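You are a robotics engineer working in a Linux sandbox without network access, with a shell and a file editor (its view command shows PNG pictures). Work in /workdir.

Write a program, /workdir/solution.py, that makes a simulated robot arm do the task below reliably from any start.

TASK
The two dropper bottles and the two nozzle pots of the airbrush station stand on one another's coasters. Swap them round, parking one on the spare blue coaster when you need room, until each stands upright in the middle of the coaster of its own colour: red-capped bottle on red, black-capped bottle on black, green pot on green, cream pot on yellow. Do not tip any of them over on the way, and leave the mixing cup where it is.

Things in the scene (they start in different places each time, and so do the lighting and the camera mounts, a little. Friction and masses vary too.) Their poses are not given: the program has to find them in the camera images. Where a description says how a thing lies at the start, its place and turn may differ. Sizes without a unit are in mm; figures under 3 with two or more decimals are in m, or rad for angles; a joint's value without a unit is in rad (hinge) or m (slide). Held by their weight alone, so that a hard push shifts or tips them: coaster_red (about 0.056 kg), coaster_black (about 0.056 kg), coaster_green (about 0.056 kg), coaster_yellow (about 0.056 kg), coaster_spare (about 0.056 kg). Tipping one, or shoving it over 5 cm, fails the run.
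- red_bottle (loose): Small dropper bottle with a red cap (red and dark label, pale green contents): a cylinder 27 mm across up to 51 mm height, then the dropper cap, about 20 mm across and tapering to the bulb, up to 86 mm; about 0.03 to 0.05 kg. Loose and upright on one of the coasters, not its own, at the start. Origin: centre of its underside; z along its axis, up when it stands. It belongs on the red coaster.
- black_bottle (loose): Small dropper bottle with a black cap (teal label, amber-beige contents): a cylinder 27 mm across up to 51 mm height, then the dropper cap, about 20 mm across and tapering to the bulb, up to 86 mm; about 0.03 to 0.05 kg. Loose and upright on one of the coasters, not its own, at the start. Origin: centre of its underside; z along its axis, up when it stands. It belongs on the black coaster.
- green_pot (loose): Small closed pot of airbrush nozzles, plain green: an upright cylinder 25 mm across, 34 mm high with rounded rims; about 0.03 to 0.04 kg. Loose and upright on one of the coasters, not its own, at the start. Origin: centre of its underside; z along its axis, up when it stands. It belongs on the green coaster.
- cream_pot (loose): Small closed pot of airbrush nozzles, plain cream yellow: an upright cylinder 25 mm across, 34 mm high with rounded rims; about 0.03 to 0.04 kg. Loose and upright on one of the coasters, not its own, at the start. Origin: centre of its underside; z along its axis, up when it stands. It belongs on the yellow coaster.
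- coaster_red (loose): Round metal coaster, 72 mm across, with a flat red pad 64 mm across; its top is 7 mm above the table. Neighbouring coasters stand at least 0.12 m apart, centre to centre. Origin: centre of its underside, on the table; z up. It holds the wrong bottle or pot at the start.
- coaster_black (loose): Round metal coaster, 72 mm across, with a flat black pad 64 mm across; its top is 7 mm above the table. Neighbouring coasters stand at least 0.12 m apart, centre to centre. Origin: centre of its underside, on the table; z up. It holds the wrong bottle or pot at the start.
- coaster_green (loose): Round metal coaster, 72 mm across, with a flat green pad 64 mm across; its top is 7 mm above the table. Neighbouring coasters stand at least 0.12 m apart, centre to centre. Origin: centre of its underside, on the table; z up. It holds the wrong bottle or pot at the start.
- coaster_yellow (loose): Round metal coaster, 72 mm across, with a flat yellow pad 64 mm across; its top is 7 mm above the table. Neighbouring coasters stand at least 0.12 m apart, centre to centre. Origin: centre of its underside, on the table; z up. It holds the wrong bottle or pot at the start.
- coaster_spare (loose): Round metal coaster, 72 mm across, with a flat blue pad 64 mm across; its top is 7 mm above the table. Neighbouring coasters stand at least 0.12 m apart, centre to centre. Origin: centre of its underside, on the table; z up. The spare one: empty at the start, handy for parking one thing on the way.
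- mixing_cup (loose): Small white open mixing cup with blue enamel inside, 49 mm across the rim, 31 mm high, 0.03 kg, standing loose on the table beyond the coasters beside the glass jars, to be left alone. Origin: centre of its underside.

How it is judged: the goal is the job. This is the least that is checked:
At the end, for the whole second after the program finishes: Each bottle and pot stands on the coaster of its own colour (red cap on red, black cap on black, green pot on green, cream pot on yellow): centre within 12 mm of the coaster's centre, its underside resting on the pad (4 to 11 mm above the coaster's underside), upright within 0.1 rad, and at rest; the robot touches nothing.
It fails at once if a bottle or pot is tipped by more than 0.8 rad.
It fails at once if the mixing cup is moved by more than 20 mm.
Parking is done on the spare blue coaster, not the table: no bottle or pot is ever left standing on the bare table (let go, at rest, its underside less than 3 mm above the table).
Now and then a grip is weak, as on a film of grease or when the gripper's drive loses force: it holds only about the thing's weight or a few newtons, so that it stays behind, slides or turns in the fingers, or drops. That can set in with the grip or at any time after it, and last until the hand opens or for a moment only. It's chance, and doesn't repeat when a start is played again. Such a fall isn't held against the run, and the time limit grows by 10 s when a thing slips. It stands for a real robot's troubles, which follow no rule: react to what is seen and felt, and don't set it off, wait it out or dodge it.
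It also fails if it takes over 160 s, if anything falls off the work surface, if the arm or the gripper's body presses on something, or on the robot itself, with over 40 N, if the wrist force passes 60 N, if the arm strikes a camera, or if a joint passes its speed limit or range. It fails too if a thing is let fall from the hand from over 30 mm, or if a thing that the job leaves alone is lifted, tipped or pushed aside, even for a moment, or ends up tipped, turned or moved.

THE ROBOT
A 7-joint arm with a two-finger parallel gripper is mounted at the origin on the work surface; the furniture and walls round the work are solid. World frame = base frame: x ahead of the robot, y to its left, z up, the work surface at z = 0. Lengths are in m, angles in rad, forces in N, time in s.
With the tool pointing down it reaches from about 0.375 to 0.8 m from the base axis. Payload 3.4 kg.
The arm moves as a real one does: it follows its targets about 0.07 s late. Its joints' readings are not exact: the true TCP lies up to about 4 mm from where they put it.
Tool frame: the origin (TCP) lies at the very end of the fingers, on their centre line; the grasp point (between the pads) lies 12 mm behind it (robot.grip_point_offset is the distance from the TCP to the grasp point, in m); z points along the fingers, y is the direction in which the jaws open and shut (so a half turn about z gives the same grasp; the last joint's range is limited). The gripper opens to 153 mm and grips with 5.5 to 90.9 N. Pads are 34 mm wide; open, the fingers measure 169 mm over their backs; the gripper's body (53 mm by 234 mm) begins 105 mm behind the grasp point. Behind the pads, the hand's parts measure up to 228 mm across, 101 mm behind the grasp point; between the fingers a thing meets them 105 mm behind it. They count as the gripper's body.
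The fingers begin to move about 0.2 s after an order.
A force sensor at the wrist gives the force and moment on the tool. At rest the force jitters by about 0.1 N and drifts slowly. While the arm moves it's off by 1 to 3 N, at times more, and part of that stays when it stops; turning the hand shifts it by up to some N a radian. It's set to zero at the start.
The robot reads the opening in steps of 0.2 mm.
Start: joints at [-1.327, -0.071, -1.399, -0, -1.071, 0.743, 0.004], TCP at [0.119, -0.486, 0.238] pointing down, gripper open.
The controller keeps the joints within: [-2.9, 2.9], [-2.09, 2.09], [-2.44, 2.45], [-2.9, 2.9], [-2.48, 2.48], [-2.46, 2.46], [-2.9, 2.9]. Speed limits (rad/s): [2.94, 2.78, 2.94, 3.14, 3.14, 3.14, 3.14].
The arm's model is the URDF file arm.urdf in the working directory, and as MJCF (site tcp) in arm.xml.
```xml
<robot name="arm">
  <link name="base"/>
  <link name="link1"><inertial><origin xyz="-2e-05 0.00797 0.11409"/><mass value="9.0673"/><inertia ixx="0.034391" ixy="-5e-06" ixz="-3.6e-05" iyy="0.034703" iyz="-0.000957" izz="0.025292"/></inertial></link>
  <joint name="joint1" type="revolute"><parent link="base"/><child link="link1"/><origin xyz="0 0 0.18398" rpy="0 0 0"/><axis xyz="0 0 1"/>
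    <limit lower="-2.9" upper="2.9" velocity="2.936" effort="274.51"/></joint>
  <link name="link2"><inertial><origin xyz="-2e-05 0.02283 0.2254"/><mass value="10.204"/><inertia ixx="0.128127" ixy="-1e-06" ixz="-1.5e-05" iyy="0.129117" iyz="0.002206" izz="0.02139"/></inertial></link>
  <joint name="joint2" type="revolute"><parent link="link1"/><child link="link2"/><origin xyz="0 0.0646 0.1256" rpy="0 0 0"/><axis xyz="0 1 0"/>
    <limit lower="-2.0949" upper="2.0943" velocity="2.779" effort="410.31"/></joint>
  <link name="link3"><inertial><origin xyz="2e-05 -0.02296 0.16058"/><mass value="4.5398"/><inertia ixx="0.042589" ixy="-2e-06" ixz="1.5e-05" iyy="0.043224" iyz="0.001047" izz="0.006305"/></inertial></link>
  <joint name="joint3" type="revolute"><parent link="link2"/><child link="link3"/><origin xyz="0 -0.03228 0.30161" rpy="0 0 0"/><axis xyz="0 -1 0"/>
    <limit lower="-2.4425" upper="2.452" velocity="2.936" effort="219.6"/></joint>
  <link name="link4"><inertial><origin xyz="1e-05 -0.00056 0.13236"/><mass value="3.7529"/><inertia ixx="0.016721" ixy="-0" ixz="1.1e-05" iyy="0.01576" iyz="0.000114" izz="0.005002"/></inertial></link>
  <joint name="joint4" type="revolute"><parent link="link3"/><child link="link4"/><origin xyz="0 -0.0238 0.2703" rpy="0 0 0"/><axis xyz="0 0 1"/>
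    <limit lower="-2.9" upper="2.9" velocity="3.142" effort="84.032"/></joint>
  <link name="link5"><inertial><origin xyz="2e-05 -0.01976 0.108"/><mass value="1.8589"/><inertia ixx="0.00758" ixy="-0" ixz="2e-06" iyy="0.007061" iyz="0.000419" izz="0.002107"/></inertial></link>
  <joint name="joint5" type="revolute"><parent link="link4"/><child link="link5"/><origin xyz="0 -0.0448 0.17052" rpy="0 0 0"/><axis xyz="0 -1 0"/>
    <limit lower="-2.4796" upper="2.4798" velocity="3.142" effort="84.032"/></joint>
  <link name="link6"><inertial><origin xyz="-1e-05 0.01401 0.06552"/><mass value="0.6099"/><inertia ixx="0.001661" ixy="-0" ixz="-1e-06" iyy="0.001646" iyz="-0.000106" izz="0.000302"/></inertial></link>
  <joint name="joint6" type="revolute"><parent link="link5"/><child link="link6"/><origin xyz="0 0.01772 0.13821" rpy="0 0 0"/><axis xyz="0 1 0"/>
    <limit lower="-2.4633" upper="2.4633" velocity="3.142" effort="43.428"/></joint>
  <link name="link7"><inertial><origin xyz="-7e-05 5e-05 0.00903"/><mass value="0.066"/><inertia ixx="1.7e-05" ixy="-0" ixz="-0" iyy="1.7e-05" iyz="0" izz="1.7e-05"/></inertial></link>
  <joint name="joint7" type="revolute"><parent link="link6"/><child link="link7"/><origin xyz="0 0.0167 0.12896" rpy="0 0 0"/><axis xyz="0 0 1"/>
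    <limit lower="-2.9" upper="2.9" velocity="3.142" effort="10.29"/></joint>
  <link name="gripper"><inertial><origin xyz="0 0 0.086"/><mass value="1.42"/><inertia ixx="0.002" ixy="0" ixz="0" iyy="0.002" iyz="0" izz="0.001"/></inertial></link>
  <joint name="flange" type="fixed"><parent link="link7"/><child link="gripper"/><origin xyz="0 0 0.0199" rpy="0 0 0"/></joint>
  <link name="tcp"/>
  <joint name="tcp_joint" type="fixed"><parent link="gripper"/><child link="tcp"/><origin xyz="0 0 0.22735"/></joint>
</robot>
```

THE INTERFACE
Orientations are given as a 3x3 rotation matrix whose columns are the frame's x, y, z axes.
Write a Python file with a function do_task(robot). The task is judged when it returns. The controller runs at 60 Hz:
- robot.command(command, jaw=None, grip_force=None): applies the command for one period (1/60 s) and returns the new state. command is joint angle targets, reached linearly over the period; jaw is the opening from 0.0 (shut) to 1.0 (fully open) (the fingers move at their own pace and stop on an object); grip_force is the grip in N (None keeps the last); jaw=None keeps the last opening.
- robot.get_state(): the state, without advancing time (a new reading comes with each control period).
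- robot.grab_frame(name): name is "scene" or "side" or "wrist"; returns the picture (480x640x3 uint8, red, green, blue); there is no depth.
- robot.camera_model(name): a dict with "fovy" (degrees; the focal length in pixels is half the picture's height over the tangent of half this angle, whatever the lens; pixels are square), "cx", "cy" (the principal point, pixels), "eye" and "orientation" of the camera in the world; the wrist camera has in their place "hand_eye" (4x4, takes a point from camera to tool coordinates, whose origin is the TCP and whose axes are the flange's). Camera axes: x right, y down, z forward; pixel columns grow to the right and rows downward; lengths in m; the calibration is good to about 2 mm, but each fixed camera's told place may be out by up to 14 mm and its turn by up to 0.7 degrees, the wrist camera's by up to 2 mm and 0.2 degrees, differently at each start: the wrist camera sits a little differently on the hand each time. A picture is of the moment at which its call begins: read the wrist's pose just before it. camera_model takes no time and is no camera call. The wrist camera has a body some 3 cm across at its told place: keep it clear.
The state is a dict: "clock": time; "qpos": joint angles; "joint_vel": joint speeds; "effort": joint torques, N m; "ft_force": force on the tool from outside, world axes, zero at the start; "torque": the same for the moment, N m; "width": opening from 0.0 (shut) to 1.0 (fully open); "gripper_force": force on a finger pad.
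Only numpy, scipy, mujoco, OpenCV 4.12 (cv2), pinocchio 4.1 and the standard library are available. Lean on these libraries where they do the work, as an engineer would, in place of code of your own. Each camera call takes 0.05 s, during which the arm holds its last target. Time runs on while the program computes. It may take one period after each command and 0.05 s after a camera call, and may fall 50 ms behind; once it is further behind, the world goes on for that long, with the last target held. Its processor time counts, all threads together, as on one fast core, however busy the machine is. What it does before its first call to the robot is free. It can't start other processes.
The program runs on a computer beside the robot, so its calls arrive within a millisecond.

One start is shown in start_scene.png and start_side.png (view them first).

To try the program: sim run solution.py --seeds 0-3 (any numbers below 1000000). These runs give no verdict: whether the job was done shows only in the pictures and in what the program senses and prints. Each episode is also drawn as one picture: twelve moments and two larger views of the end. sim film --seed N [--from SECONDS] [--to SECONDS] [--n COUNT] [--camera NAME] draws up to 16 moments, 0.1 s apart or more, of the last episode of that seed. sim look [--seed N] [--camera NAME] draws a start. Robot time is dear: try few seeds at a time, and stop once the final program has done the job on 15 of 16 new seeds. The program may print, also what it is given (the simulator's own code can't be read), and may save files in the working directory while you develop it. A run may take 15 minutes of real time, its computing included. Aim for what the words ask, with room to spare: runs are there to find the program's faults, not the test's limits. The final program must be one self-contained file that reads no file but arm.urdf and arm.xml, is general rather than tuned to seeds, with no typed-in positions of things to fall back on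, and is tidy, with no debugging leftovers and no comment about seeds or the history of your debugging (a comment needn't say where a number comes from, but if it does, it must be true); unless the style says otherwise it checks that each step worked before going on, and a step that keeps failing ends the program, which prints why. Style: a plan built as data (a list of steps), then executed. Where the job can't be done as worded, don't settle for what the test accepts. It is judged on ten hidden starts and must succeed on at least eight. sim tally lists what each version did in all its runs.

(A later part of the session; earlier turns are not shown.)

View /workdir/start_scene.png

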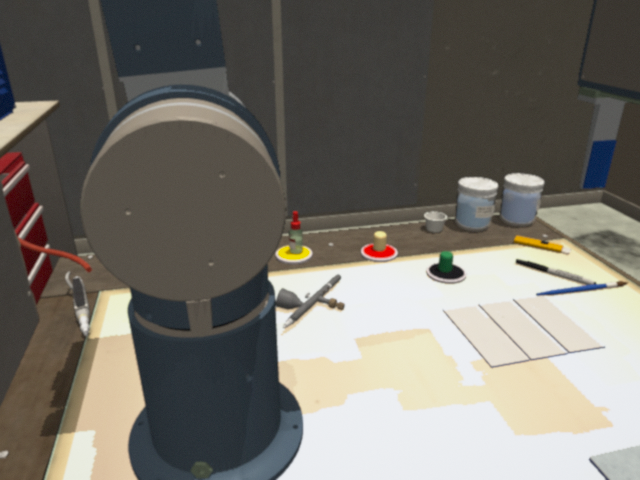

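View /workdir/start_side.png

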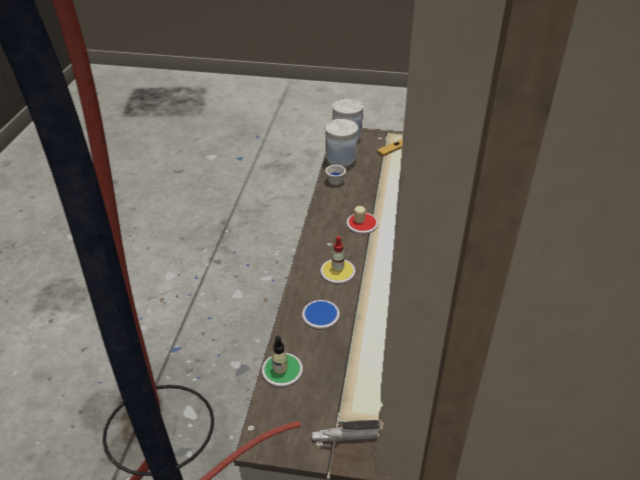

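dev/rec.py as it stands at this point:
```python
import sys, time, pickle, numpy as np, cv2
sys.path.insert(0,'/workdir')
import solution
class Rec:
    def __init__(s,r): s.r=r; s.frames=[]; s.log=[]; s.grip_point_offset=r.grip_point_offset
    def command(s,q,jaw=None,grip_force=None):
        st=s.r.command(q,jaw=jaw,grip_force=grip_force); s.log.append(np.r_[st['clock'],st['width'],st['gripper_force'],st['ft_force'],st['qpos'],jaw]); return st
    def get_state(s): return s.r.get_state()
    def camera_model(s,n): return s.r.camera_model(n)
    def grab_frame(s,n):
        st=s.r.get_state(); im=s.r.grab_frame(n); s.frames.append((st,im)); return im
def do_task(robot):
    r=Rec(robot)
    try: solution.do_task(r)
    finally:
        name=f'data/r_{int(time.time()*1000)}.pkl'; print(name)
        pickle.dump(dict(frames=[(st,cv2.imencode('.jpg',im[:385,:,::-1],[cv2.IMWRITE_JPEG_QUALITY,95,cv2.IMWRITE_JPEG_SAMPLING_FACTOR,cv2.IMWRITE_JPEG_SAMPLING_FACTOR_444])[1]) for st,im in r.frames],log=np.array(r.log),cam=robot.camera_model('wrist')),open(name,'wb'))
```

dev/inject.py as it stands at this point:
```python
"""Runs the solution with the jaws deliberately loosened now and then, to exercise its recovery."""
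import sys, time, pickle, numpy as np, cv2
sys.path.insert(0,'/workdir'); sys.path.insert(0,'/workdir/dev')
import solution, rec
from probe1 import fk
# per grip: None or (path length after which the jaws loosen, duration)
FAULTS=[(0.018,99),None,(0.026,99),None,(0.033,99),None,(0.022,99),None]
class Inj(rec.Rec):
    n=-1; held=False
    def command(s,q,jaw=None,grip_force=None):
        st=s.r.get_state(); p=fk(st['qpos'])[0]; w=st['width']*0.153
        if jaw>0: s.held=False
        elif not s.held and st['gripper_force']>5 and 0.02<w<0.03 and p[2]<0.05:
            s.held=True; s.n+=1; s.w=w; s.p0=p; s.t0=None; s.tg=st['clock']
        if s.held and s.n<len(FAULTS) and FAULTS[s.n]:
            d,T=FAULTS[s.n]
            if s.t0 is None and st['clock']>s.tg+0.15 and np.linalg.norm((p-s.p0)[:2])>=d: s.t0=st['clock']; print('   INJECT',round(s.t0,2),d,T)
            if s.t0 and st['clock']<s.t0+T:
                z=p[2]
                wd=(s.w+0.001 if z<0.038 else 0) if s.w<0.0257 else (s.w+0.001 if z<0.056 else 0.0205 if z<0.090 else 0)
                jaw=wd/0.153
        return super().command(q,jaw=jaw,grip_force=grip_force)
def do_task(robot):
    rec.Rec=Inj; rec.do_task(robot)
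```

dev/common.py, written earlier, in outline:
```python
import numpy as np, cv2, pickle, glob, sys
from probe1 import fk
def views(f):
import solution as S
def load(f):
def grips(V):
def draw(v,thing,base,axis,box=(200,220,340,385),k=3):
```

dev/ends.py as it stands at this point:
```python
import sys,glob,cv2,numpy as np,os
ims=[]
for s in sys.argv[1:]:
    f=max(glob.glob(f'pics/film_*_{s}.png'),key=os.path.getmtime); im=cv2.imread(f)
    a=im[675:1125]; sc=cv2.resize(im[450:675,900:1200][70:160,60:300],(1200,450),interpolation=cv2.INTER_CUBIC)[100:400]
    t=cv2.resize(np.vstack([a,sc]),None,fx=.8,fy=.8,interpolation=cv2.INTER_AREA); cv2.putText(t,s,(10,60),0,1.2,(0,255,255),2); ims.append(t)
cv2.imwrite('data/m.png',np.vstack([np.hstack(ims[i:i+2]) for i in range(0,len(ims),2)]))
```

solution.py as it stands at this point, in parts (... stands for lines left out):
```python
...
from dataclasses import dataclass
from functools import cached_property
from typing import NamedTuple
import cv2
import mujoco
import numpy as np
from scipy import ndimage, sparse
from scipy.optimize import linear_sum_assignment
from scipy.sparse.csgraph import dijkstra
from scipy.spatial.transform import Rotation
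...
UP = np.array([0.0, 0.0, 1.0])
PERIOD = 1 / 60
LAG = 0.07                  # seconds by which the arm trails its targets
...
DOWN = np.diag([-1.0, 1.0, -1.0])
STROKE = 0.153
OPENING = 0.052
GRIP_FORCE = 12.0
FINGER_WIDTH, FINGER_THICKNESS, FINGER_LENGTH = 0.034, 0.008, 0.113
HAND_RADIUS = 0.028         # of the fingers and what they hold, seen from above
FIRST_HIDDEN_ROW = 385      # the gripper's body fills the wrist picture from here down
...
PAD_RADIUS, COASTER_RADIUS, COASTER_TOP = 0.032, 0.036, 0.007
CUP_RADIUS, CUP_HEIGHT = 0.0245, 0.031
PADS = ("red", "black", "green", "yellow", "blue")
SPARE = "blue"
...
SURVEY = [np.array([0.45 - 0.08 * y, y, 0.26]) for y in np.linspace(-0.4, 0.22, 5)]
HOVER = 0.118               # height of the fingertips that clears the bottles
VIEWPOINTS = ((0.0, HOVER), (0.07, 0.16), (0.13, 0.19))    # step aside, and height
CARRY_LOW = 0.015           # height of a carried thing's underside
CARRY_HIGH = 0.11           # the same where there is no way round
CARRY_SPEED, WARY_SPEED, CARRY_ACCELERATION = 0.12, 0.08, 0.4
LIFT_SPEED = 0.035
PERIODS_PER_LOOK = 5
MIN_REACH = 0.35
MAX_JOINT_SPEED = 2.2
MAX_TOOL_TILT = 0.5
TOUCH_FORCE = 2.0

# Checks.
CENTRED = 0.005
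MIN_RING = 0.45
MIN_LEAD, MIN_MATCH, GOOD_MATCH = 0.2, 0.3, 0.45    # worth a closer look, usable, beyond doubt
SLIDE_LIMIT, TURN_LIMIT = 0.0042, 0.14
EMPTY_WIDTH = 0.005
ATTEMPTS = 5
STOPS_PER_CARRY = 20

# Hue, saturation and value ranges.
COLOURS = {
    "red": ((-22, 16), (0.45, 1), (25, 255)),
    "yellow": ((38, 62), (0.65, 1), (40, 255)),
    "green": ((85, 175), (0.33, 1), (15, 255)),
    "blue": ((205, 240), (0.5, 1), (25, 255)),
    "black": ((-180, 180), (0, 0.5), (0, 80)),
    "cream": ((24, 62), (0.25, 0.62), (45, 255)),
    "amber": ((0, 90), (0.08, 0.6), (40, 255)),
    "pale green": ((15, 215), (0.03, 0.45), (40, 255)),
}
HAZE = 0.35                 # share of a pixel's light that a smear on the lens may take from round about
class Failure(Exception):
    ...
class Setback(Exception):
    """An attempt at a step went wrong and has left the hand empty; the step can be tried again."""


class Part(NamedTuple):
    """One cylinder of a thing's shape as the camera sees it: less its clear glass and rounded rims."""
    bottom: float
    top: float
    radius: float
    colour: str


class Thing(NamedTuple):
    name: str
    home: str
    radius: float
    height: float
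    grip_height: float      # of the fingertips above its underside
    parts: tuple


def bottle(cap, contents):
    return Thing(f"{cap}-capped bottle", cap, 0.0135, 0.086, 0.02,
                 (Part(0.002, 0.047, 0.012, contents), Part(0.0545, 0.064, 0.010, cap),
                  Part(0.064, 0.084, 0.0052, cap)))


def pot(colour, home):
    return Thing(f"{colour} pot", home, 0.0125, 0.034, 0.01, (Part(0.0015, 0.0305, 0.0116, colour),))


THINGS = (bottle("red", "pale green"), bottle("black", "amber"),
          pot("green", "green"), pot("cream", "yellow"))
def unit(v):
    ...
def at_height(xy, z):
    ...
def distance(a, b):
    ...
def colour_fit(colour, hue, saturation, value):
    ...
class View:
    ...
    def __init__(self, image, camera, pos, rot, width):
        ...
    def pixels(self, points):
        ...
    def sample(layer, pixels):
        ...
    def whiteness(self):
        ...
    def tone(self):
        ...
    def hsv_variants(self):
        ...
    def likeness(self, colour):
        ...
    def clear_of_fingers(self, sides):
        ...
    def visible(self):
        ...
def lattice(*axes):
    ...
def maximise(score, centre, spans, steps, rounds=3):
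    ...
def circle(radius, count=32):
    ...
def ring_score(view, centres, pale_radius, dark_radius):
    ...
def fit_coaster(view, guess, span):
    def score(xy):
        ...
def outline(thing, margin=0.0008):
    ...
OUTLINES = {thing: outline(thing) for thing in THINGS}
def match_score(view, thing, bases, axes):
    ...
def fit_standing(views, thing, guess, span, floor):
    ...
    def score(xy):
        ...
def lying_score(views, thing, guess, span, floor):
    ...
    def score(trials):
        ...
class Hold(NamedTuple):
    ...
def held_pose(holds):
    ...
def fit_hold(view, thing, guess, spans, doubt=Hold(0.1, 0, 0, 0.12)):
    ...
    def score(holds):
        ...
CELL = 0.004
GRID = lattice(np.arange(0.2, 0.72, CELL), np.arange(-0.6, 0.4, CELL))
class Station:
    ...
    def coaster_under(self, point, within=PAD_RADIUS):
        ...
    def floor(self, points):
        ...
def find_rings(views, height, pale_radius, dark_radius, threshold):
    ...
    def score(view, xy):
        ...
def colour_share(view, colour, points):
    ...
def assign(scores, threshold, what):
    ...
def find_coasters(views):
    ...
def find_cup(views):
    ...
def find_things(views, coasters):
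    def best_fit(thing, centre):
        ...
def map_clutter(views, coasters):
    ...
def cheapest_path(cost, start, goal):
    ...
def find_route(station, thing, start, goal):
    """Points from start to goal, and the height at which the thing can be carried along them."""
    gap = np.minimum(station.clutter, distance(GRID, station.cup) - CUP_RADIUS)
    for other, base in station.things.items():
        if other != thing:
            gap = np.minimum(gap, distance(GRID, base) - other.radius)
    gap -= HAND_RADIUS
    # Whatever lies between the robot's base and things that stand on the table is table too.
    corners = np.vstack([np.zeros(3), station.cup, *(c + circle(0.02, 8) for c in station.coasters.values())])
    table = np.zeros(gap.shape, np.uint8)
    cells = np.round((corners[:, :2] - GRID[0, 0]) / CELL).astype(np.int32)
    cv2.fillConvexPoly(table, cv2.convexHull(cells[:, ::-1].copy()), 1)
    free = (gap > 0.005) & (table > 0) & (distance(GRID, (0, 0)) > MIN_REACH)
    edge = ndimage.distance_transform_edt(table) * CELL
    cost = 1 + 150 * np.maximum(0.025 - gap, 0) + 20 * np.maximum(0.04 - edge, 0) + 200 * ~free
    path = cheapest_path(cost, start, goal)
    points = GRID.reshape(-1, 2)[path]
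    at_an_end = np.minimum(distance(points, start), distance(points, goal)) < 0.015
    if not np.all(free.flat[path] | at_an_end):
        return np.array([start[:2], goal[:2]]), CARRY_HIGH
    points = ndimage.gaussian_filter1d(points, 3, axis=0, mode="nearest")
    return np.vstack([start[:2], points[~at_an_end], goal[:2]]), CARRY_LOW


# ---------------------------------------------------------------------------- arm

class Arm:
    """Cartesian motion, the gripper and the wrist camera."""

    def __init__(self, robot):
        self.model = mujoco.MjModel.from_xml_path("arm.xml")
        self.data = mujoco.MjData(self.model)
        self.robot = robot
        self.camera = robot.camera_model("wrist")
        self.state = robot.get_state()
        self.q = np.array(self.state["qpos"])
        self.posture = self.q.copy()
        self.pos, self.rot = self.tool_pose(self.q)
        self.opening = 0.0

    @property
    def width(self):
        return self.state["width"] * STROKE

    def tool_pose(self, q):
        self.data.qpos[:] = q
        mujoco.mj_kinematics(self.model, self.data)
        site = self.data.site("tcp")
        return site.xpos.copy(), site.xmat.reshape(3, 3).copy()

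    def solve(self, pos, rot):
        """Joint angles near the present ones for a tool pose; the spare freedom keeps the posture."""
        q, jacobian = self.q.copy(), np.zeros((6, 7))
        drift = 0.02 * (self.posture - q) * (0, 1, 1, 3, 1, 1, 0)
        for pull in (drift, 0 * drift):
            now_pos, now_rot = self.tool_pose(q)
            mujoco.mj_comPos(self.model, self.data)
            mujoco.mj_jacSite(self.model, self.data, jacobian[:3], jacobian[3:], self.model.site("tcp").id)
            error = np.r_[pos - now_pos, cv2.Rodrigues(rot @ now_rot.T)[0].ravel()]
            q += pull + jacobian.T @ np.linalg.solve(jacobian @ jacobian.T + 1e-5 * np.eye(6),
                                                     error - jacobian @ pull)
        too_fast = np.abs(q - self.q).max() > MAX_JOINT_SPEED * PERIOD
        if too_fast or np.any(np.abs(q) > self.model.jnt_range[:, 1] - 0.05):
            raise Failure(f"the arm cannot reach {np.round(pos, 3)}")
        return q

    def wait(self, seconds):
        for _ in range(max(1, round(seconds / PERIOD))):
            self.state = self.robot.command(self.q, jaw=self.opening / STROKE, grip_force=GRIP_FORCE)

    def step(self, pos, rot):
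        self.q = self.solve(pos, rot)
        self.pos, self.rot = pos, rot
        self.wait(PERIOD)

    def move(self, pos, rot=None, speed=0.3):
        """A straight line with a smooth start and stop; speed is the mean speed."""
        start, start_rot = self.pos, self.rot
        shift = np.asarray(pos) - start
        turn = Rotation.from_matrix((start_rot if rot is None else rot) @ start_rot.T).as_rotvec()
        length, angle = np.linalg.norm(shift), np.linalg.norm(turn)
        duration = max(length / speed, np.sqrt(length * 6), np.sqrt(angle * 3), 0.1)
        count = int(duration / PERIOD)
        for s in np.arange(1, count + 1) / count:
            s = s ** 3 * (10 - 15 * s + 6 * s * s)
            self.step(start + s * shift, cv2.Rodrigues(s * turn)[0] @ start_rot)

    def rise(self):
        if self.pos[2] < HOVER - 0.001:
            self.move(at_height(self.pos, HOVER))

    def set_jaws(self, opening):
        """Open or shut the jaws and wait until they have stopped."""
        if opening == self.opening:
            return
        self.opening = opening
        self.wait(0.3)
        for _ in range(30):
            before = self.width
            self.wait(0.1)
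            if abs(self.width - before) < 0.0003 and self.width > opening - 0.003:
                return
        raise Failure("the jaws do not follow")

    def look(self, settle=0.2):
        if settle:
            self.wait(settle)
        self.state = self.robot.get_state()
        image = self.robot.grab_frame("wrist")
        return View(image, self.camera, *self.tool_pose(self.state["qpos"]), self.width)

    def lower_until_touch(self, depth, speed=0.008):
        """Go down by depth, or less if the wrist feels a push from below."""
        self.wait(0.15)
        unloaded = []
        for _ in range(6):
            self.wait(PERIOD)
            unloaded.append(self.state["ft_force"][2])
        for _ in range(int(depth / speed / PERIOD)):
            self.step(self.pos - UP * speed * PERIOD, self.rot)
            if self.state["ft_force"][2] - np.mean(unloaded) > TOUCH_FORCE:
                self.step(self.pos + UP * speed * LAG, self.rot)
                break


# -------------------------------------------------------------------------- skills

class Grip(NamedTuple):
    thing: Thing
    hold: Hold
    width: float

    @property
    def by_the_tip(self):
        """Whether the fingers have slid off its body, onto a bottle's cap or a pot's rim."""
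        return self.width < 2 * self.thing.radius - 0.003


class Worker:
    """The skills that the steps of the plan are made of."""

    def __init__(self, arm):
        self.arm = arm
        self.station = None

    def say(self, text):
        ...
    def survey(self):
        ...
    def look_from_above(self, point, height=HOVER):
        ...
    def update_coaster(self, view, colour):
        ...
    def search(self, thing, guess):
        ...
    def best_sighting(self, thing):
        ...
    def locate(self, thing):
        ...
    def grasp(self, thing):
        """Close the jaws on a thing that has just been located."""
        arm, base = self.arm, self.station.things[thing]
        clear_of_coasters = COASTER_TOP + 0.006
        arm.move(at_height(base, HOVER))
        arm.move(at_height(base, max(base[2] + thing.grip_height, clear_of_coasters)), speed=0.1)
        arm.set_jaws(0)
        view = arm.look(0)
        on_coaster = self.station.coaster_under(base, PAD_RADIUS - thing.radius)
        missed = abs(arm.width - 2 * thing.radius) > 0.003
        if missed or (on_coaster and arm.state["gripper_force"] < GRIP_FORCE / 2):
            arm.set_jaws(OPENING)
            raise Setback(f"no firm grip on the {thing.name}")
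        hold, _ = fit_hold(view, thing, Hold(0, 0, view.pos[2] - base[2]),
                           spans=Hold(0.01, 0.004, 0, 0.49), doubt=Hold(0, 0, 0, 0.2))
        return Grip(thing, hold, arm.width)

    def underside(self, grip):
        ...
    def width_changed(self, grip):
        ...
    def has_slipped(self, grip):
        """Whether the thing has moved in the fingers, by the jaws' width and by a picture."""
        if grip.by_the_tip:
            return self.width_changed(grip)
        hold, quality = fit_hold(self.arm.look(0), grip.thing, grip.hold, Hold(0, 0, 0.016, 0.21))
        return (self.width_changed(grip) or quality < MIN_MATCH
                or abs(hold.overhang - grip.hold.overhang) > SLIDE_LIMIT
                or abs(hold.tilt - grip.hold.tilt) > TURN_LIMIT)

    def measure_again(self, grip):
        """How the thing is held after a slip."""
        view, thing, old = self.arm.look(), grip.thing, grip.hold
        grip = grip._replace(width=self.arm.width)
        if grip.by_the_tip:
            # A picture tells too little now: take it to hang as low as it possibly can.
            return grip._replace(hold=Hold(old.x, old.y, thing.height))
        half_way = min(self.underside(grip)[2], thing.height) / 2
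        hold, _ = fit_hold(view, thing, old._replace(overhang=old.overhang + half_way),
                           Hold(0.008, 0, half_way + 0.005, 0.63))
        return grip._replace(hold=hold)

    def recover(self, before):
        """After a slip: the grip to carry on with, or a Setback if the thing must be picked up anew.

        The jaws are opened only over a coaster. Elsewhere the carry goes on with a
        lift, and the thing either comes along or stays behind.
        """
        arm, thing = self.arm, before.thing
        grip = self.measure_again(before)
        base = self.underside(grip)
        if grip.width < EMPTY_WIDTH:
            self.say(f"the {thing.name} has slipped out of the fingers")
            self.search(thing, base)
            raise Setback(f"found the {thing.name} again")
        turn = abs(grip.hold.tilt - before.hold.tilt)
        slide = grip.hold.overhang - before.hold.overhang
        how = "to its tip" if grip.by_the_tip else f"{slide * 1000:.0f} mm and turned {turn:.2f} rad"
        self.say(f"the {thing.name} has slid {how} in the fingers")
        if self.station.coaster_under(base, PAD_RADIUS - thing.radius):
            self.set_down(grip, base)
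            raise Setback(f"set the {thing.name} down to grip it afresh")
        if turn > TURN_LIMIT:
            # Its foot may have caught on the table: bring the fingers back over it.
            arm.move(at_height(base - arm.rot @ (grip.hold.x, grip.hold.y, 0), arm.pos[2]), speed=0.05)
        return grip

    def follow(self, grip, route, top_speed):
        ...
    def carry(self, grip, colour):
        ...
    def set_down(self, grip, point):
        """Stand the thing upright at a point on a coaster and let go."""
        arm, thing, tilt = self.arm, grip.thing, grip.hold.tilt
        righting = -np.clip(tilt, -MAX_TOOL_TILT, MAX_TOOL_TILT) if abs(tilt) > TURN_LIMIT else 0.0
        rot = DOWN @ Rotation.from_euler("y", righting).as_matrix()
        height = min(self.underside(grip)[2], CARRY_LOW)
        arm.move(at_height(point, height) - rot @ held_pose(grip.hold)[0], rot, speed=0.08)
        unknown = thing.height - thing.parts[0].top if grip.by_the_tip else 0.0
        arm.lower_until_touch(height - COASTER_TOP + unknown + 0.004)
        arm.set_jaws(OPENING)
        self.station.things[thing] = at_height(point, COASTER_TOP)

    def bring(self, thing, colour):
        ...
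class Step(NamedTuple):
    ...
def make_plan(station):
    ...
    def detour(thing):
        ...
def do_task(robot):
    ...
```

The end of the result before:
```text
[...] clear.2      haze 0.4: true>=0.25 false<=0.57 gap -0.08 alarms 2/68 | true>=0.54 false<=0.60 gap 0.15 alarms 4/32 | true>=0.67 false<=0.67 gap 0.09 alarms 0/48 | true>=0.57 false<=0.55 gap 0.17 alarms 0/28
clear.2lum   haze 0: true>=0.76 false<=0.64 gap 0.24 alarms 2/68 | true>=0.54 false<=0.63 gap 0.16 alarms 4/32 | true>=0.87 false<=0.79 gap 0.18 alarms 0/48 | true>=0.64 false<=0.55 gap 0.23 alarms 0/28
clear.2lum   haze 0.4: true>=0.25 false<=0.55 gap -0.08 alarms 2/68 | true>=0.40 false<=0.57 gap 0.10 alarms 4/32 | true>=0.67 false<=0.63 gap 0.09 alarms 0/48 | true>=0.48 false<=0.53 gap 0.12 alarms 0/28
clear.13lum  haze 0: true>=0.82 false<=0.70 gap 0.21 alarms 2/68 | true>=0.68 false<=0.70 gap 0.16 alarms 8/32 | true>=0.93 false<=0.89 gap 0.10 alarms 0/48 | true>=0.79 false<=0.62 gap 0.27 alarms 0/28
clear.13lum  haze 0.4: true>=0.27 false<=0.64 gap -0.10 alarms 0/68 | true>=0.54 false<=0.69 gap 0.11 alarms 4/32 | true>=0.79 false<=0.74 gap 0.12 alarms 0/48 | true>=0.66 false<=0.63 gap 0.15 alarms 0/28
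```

```bash
cd /workdir; python - <<'E'
s=open('solution.py').read()
def rep(a,b):
    global s
    assert s.count(a)==1,(a,s.count(a)); s=s.replace(a,b)
def between(a,b,new):
    global s
    i=s.index(a); j=s.index(b,i) if b else len(s); s=s[:i]+new+s[j:]
rep('= 0.2, 0.3, 0.45 ','= 0.2, 0.3, 0.62 ')
rep('''    radius: float
    height: float
''','''    radius: float           # of its body
    body_height: float
    height: float
''')
rep('cap, 0.0135, 0.086, 0.02,','cap, 0.0135, 0.051, 0.086, 0.02,')
rep('home, 0.0125, 0.034, 0.01,','home, 0.0125, 0.034, 0.034, 0.01,')
between('    width: float\n\n    @property\n    def by_the_tip','class Worker','''    width: float
    by_feel: bool = False   # pictures no longer tell the hold, which is then the lowest one possible


''')
rep('spans=Hold(0.01, 0.004, 0, 0.49)','spans=Hold(0.006, 0.004, 0, 0.49)')
rep('''        if grip.by_the_tip:
            return self.width_changed(grip)''','''        if grip.by_feel:
            return self.width_changed(grip)''')
between('        grip = grip._replace(width=self.arm.width)','    def recover','''        on_body = view.width > 2 * thing.radius - 0.003
        if on_body and not grip.by_feel:
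            half_way = min(self.underside(grip)[2], thing.body_height) / 2
            hold, quality = fit_hold(view, thing, old._replace(overhang=old.overhang + half_way),
                                     Hold(0.008, 0, half_way + 0.005, 0.63))
            if quality > MIN_MATCH and hold.overhang < thing.body_height:
                return Grip(thing, hold, view.width)
        lowest = Hold(old.x, old.y, thing.body_height if on_body else thing.height)
        return Grip(thing, lowest, view.width, by_feel=True)

''')
between('        turn = abs(grip.hold.tilt - before','        if self.station.coaster_under(base, PAD_RADIUS - thing.radius):\n            self.set_down','''        turn = 0.0 if grip.by_feel else abs(grip.hold.tilt - before.hold.tilt)
        slide = grip.hold.overhang - before.hold.overhang
        how = "too far to measure" if grip.by_feel else f"{slide * 1000:.0f} mm and turned {turn:.2f} rad"
        self.say(f"the {thing.name} has slid {how}")
''')
rep('unknown = thing.height - thing.parts[0].top if grip.by_the_tip else 0.0','unknown = grip.hold.overhang - thing.grip_height if grip.by_feel else 0.0')
open('solution.py','w').write(s)
E
grep -n by_the_tip solution.py; awk 'length>112{print FNR": "length}' solution.py
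sed -i 's/^FAULTS=.*/FAULTS=[(0.07,99),None,(0.07,99),None,(0.06,1.9),None,(0.06,99),None]/' dev/inject.py
sim run dev/rec.py --seeds 106 | grep -v 'check:\|move:\|park:'; sim run dev/inject.py --seeds 12 | grep -v 'check:\|move:\|park:'
```

```text
seed 106: ran (92.65 s, 0.6 s of it while the program computed)
  peaks (forces smoothed over 0.04 s; joint_speed as a share of its limit): {'wrist_N': 11.47, 'joint_speed': 0.35}
  printed:
     17.0 s  the red-capped bottle stands on the blue coaster, 1.6 mm off centre
     36.6 s  the black-capped bottle stands on the black coaster, 0.1 mm off centre
     50.1 s  the red-capped bottle stands on the red coaster, 0.6 mm off centre
     59.8 s  the green pot stands on the blue coaster, 0.7 mm off centre
     68.7 s  the cream pot stands on the yellow coaster, 0.6 mm off centre
     81.3 s  the green pot stands on the green coaster, 1.4 mm off centre
     83.7 s  the red-capped bottle stands on the red coaster, 0.6 mm off centre
     86.5 s  the green pot stands on the green coaster, 1.4 mm off centre
     87.5 s  the cream pot stands on the yellow coaster, 0.6 mm off centre
     90.9 s  the black-capped bottle stands on the black coaster, 1.0 mm off centre
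     90.9 s  done
    data/r_1799226981759.pkl
seed 106 drawn, picture: /workdir/pics/film_39_106.png
1 run
seed 12: ran (107.2 s, 0.57 s of it while the program computed)
  peaks (forces smoothed over 0.04 s; joint_speed as a share of its limit): {'wrist_N': 11.83, 'joint_speed': 0.41}
  printed:
       INJECT 13.57 0.07 99
     14.2 s  the green pot has slid 14 mm and turned 0.00 rad
     15.0 s  the green pot has slipped out of the fingers
     18.4 s  found the green pot again
     27.2 s  the green pot stands on the blue coaster, 1.5 mm off centre
       INJECT 31.8 0.07 99
     32.5 s  the cream pot has slid too far to measure
     33.6 s  the cream pot has slipped out of the fingers
     36.9 s  found the cream pot again
     42.9 s  the cream pot has slid -3 mm and turned 0.25 rad
     48.4 s  the cream pot stands on the yellow coaster, 2.1 mm off centre
       INJECT 53.0 0.06 1.9
     53.6 s  the green pot has slid 15 mm and turned 0.00 rad
     54.5 s  the green pot has slipped out of the fingers
     57.8 s  found the green pot again
     65.8 s  the green pot stands on the green coaster, 1.1 mm off centre
       INJECT 70.67 0.06 99
     71.3 s  the red-capped bottle has slid 20 mm and turned 0.00 rad
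     72.3 s  the red-capped bottle has slid too far to measure
     77.1 s  the red-capped bottle stands on the blue coaster, 2.0 mm off centre
     87.0 s  the black-capped bottle stands on the black coaster, 1.6 mm off centre
     99.2 s  the red-capped bottle stands on the red coaster, 1.9 mm off centre
    101.4 s  the cream pot stands on the yellow coaster, 2.3 mm off centre
    102.6 s  the green pot stands on the green coaster, 2.1 mm off centre
    104.3 s  the black-capped bottle stands on the black coaster, 1.8 mm off centre
    105.6 s  the red-capped bottle stands on the red coaster, 2.4 mm off centre
    105.6 s  done
    data/r_1799227248915.pkl
seed 12 drawn, picture: /workdir/pics/film_40_12.png
1 run
```

```bash
cd /workdir; cat > dev/t24.py <<'E'
from common import *
V,L=load('data/r_1799227248915.pkl')
for r in L[(L[:,0]>71.2)&(L[:,0]<76.6)][::12]: print(f'{r[0]:.1f} z={fk(r[6:13])[0][2]*1000:.0f} w={r[1]*153:.1f} f={r[2]:.0f} fz={r[5]:.1f}',end=' | ')
ims=[]
for t in (39.5,42.3,42.6,42.9,44,45.5,70,71.2,72.2,74):
    v=min(V,key=lambda v:abs(v.t-t)); im=draw(v,None,0,0); cv2.putText(im,f'{v.t:.1f} z={v.pos[2]*1e3:.0f}',(5,25),0,.8,(255,0,255),2); ims.append(im)
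sheet(ims,5)
E
python dev/t24.py
```

View /workdir/data/m.png

```text
71.2 z=36 w=27.8 f=0 fz=-0.1 | 71.5 z=36 w=27.8 f=0 fz=-0.3 | 71.7 z=45 w=27.8 f=0 fz=-0.2 | 71.9 z=57 w=27.8 f=0 fz=1.0 | 72.1 z=57 w=25.5 f=12 fz=8.3 | 72.4 z=57 w=25.5 f=12 fz=8.3 | 72.6 z=60 w=25.3 f=12 fz=-1.3 | 72.8 z=67 w=25.3 f=12 fz=-0.4 | 73.0 z=66 w=25.3 f=12 fz=0.1 | 73.2 z=65 w=25.3 f=12 fz=-0.6 | 73.4 z=66 w=25.3 f=12 fz=-0.5 | 73.6 z=66 w=25.3 f=12 fz=-0.5 | 73.8 z=66 w=25.3 f=12 fz=-0.4 | 74.0 z=66 w=25.3 f=12 fz=-0.5 | 74.2 z=66 w=25.3 f=12 fz=-0.1 | 74.4 z=66 w=25.3 f=12 fz=0.1 | 74.6 z=66 w=25.3 f=12 fz=-0.4 | 74.8 z=66 w=25.3 f=12 fz=-0.3 | 75.0 z=66 w=25.3 f=12 fz=-0.2 | 75.2 z=66 w=25.3 f=12 fz=-0.1 | 75.4 z=66 w=25.3 f=12 fz=-0.0 | 75.6 z=64 w=25.3 f=12 fz=1.4 | 75.8 z=64 w=25.5 f=12 fz=7.7 | 76.0 z=64 w=48.6 f=0 fz=0.1 | 76.2 z=64 w=52.0 f=0 fz=0.1 | 76.4 z=65 w=52.0 f=0 fz=-1.3 |
```

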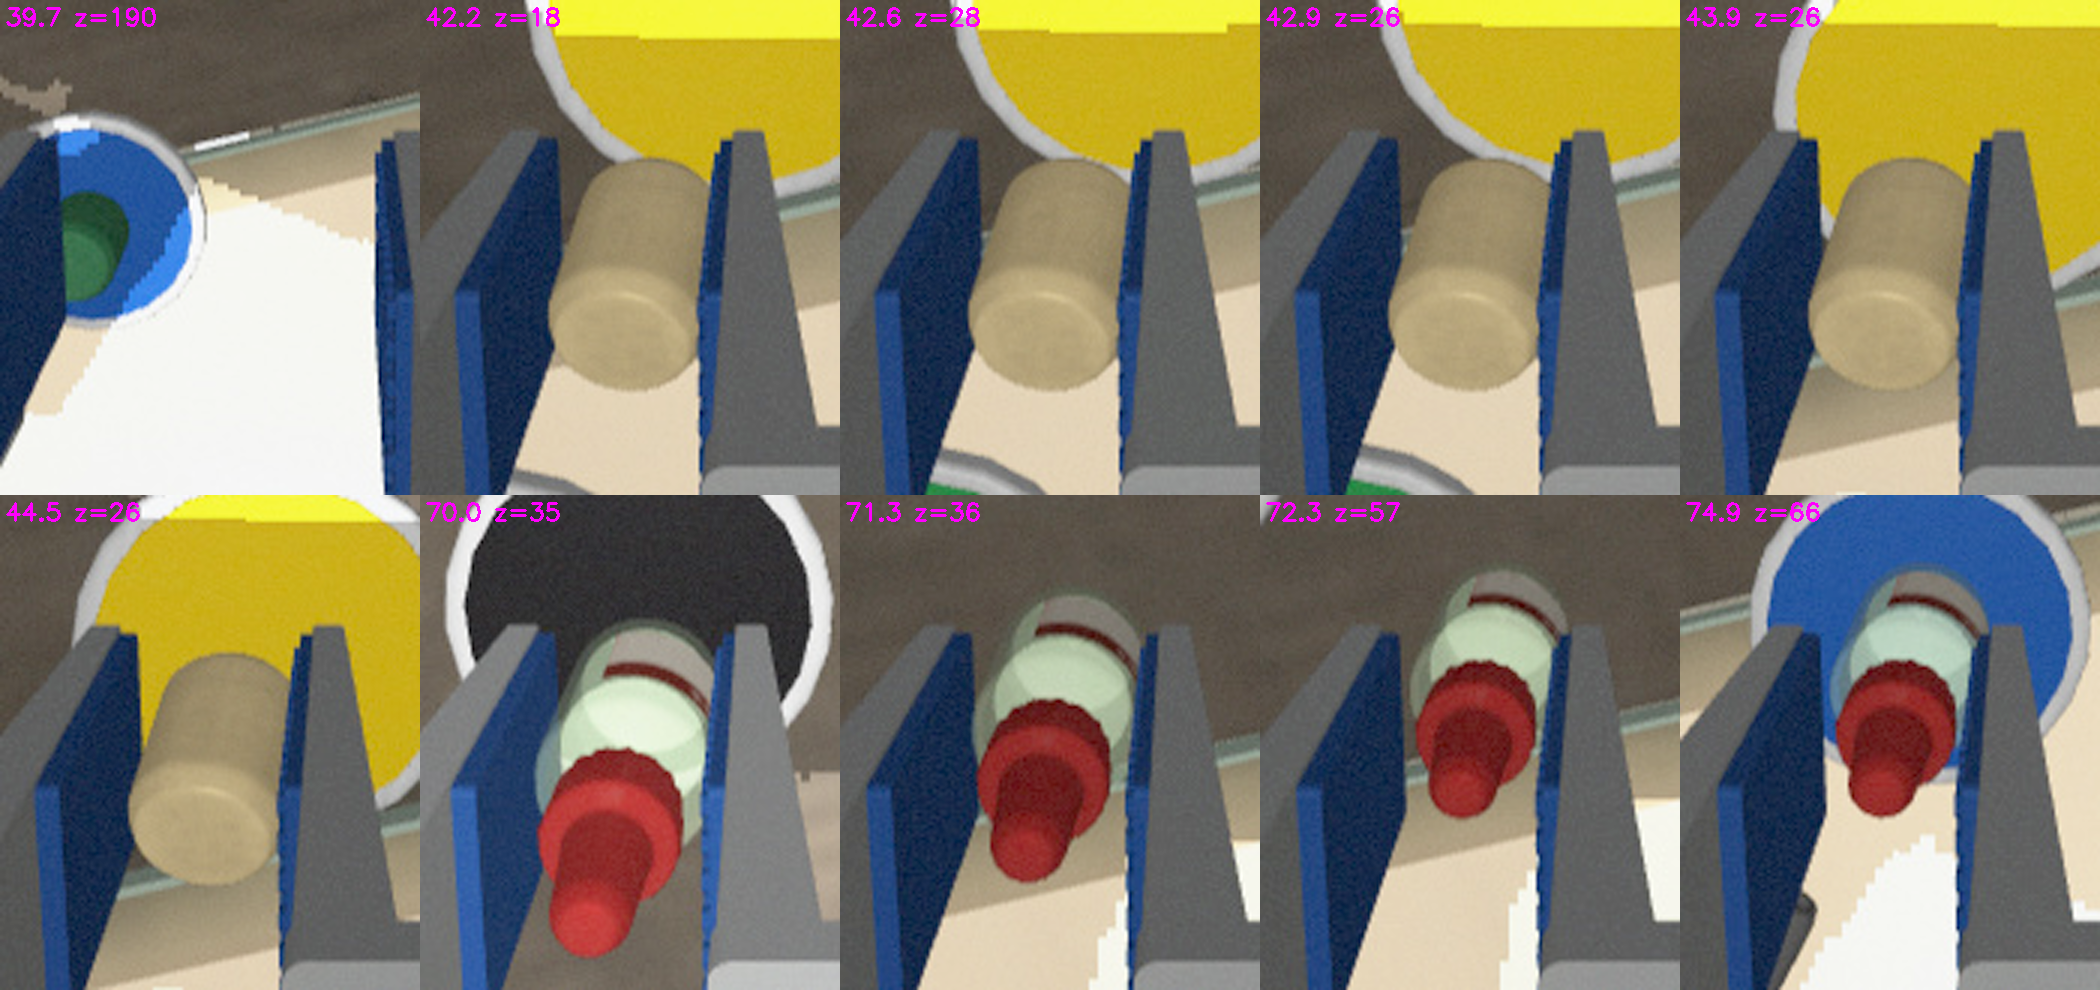

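```bash
cd /workdir; python - <<'E'
s=open('solution.py').read()
def rep(a,b):
    global s
    assert s.count(a)==1,(a,s.count(a)); s=s.replace(a,b)
rep('cap, 0.0135, 0.051, 0.086','cap, 0.0135, 0.06, 0.086')
rep('    body_height: float\n','    body_height: float      # a bottle\'s shoulder included\n')
open('solution.py','w').write(s)
E
md5sum solution.py; sim run solution.py --seeds 300-305 > data/h1.txt; grep -v 'check:\|move:\|park:\|stands on\|printed\|drawn' data/h1.txt; python dev/ends.py 300 301 302 303 304 305
```

View /workdir/data/m.png

```text
5605f9cac3244273747feb1dfcc9a6a1  solution.py
seed 300: ran (84.29 s, 0.57 s of it while the program computed)
  peaks (forces smoothed over 0.04 s; joint_speed as a share of its limit): {'wrist_N': 10.76, 'joint_speed': 0.43}
     82.9 s  done
seed 301: ran (90.14 s, 0.47 s of it while the program computed)
  peaks (forces smoothed over 0.04 s; joint_speed as a share of its limit): {'wrist_N': 11.26, 'joint_speed': 0.39}
     38.1 s  the green pot has slid 12 mm and turned 0.00 rad
     39.1 s  set the green pot down to grip it afresh
     88.8 s  done
seed 302: ran (72.68 s, 0.35 s of it while the program computed)
  peaks (forces smoothed over 0.04 s; joint_speed as a share of its limit): {'wrist_N': 10.77, 'joint_speed': 0.42}
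     71.3 s  done
seed 303: ran (73.9 s, 0.5 s of it while the program computed)
  peaks (forces smoothed over 0.04 s; joint_speed as a share of its limit): {'wrist_N': 11.96, 'joint_speed': 0.48}
     20.9 s  the cream pot has slid 9 mm and turned 0.00 rad
     22.2 s  set the cream pot down to grip it afresh
     72.5 s  done
seed 304: ran (73.65 s, 0.53 s of it while the program computed)
  peaks (forces smoothed over 0.04 s; joint_speed as a share of its limit): {'wrist_N': 10.52, 'joint_speed': 0.47}
     72.3 s  done
seed 305: ran (139.36 s, 0.29 s of it while the program computed)
  peaks (forces smoothed over 0.04 s; joint_speed as a share of its limit): {'wrist_N': 10.33, 'joint_speed': 0.28}
    138.0 s  giving up: the green pot is still not on the green coaster after 5 tries
6 run
```

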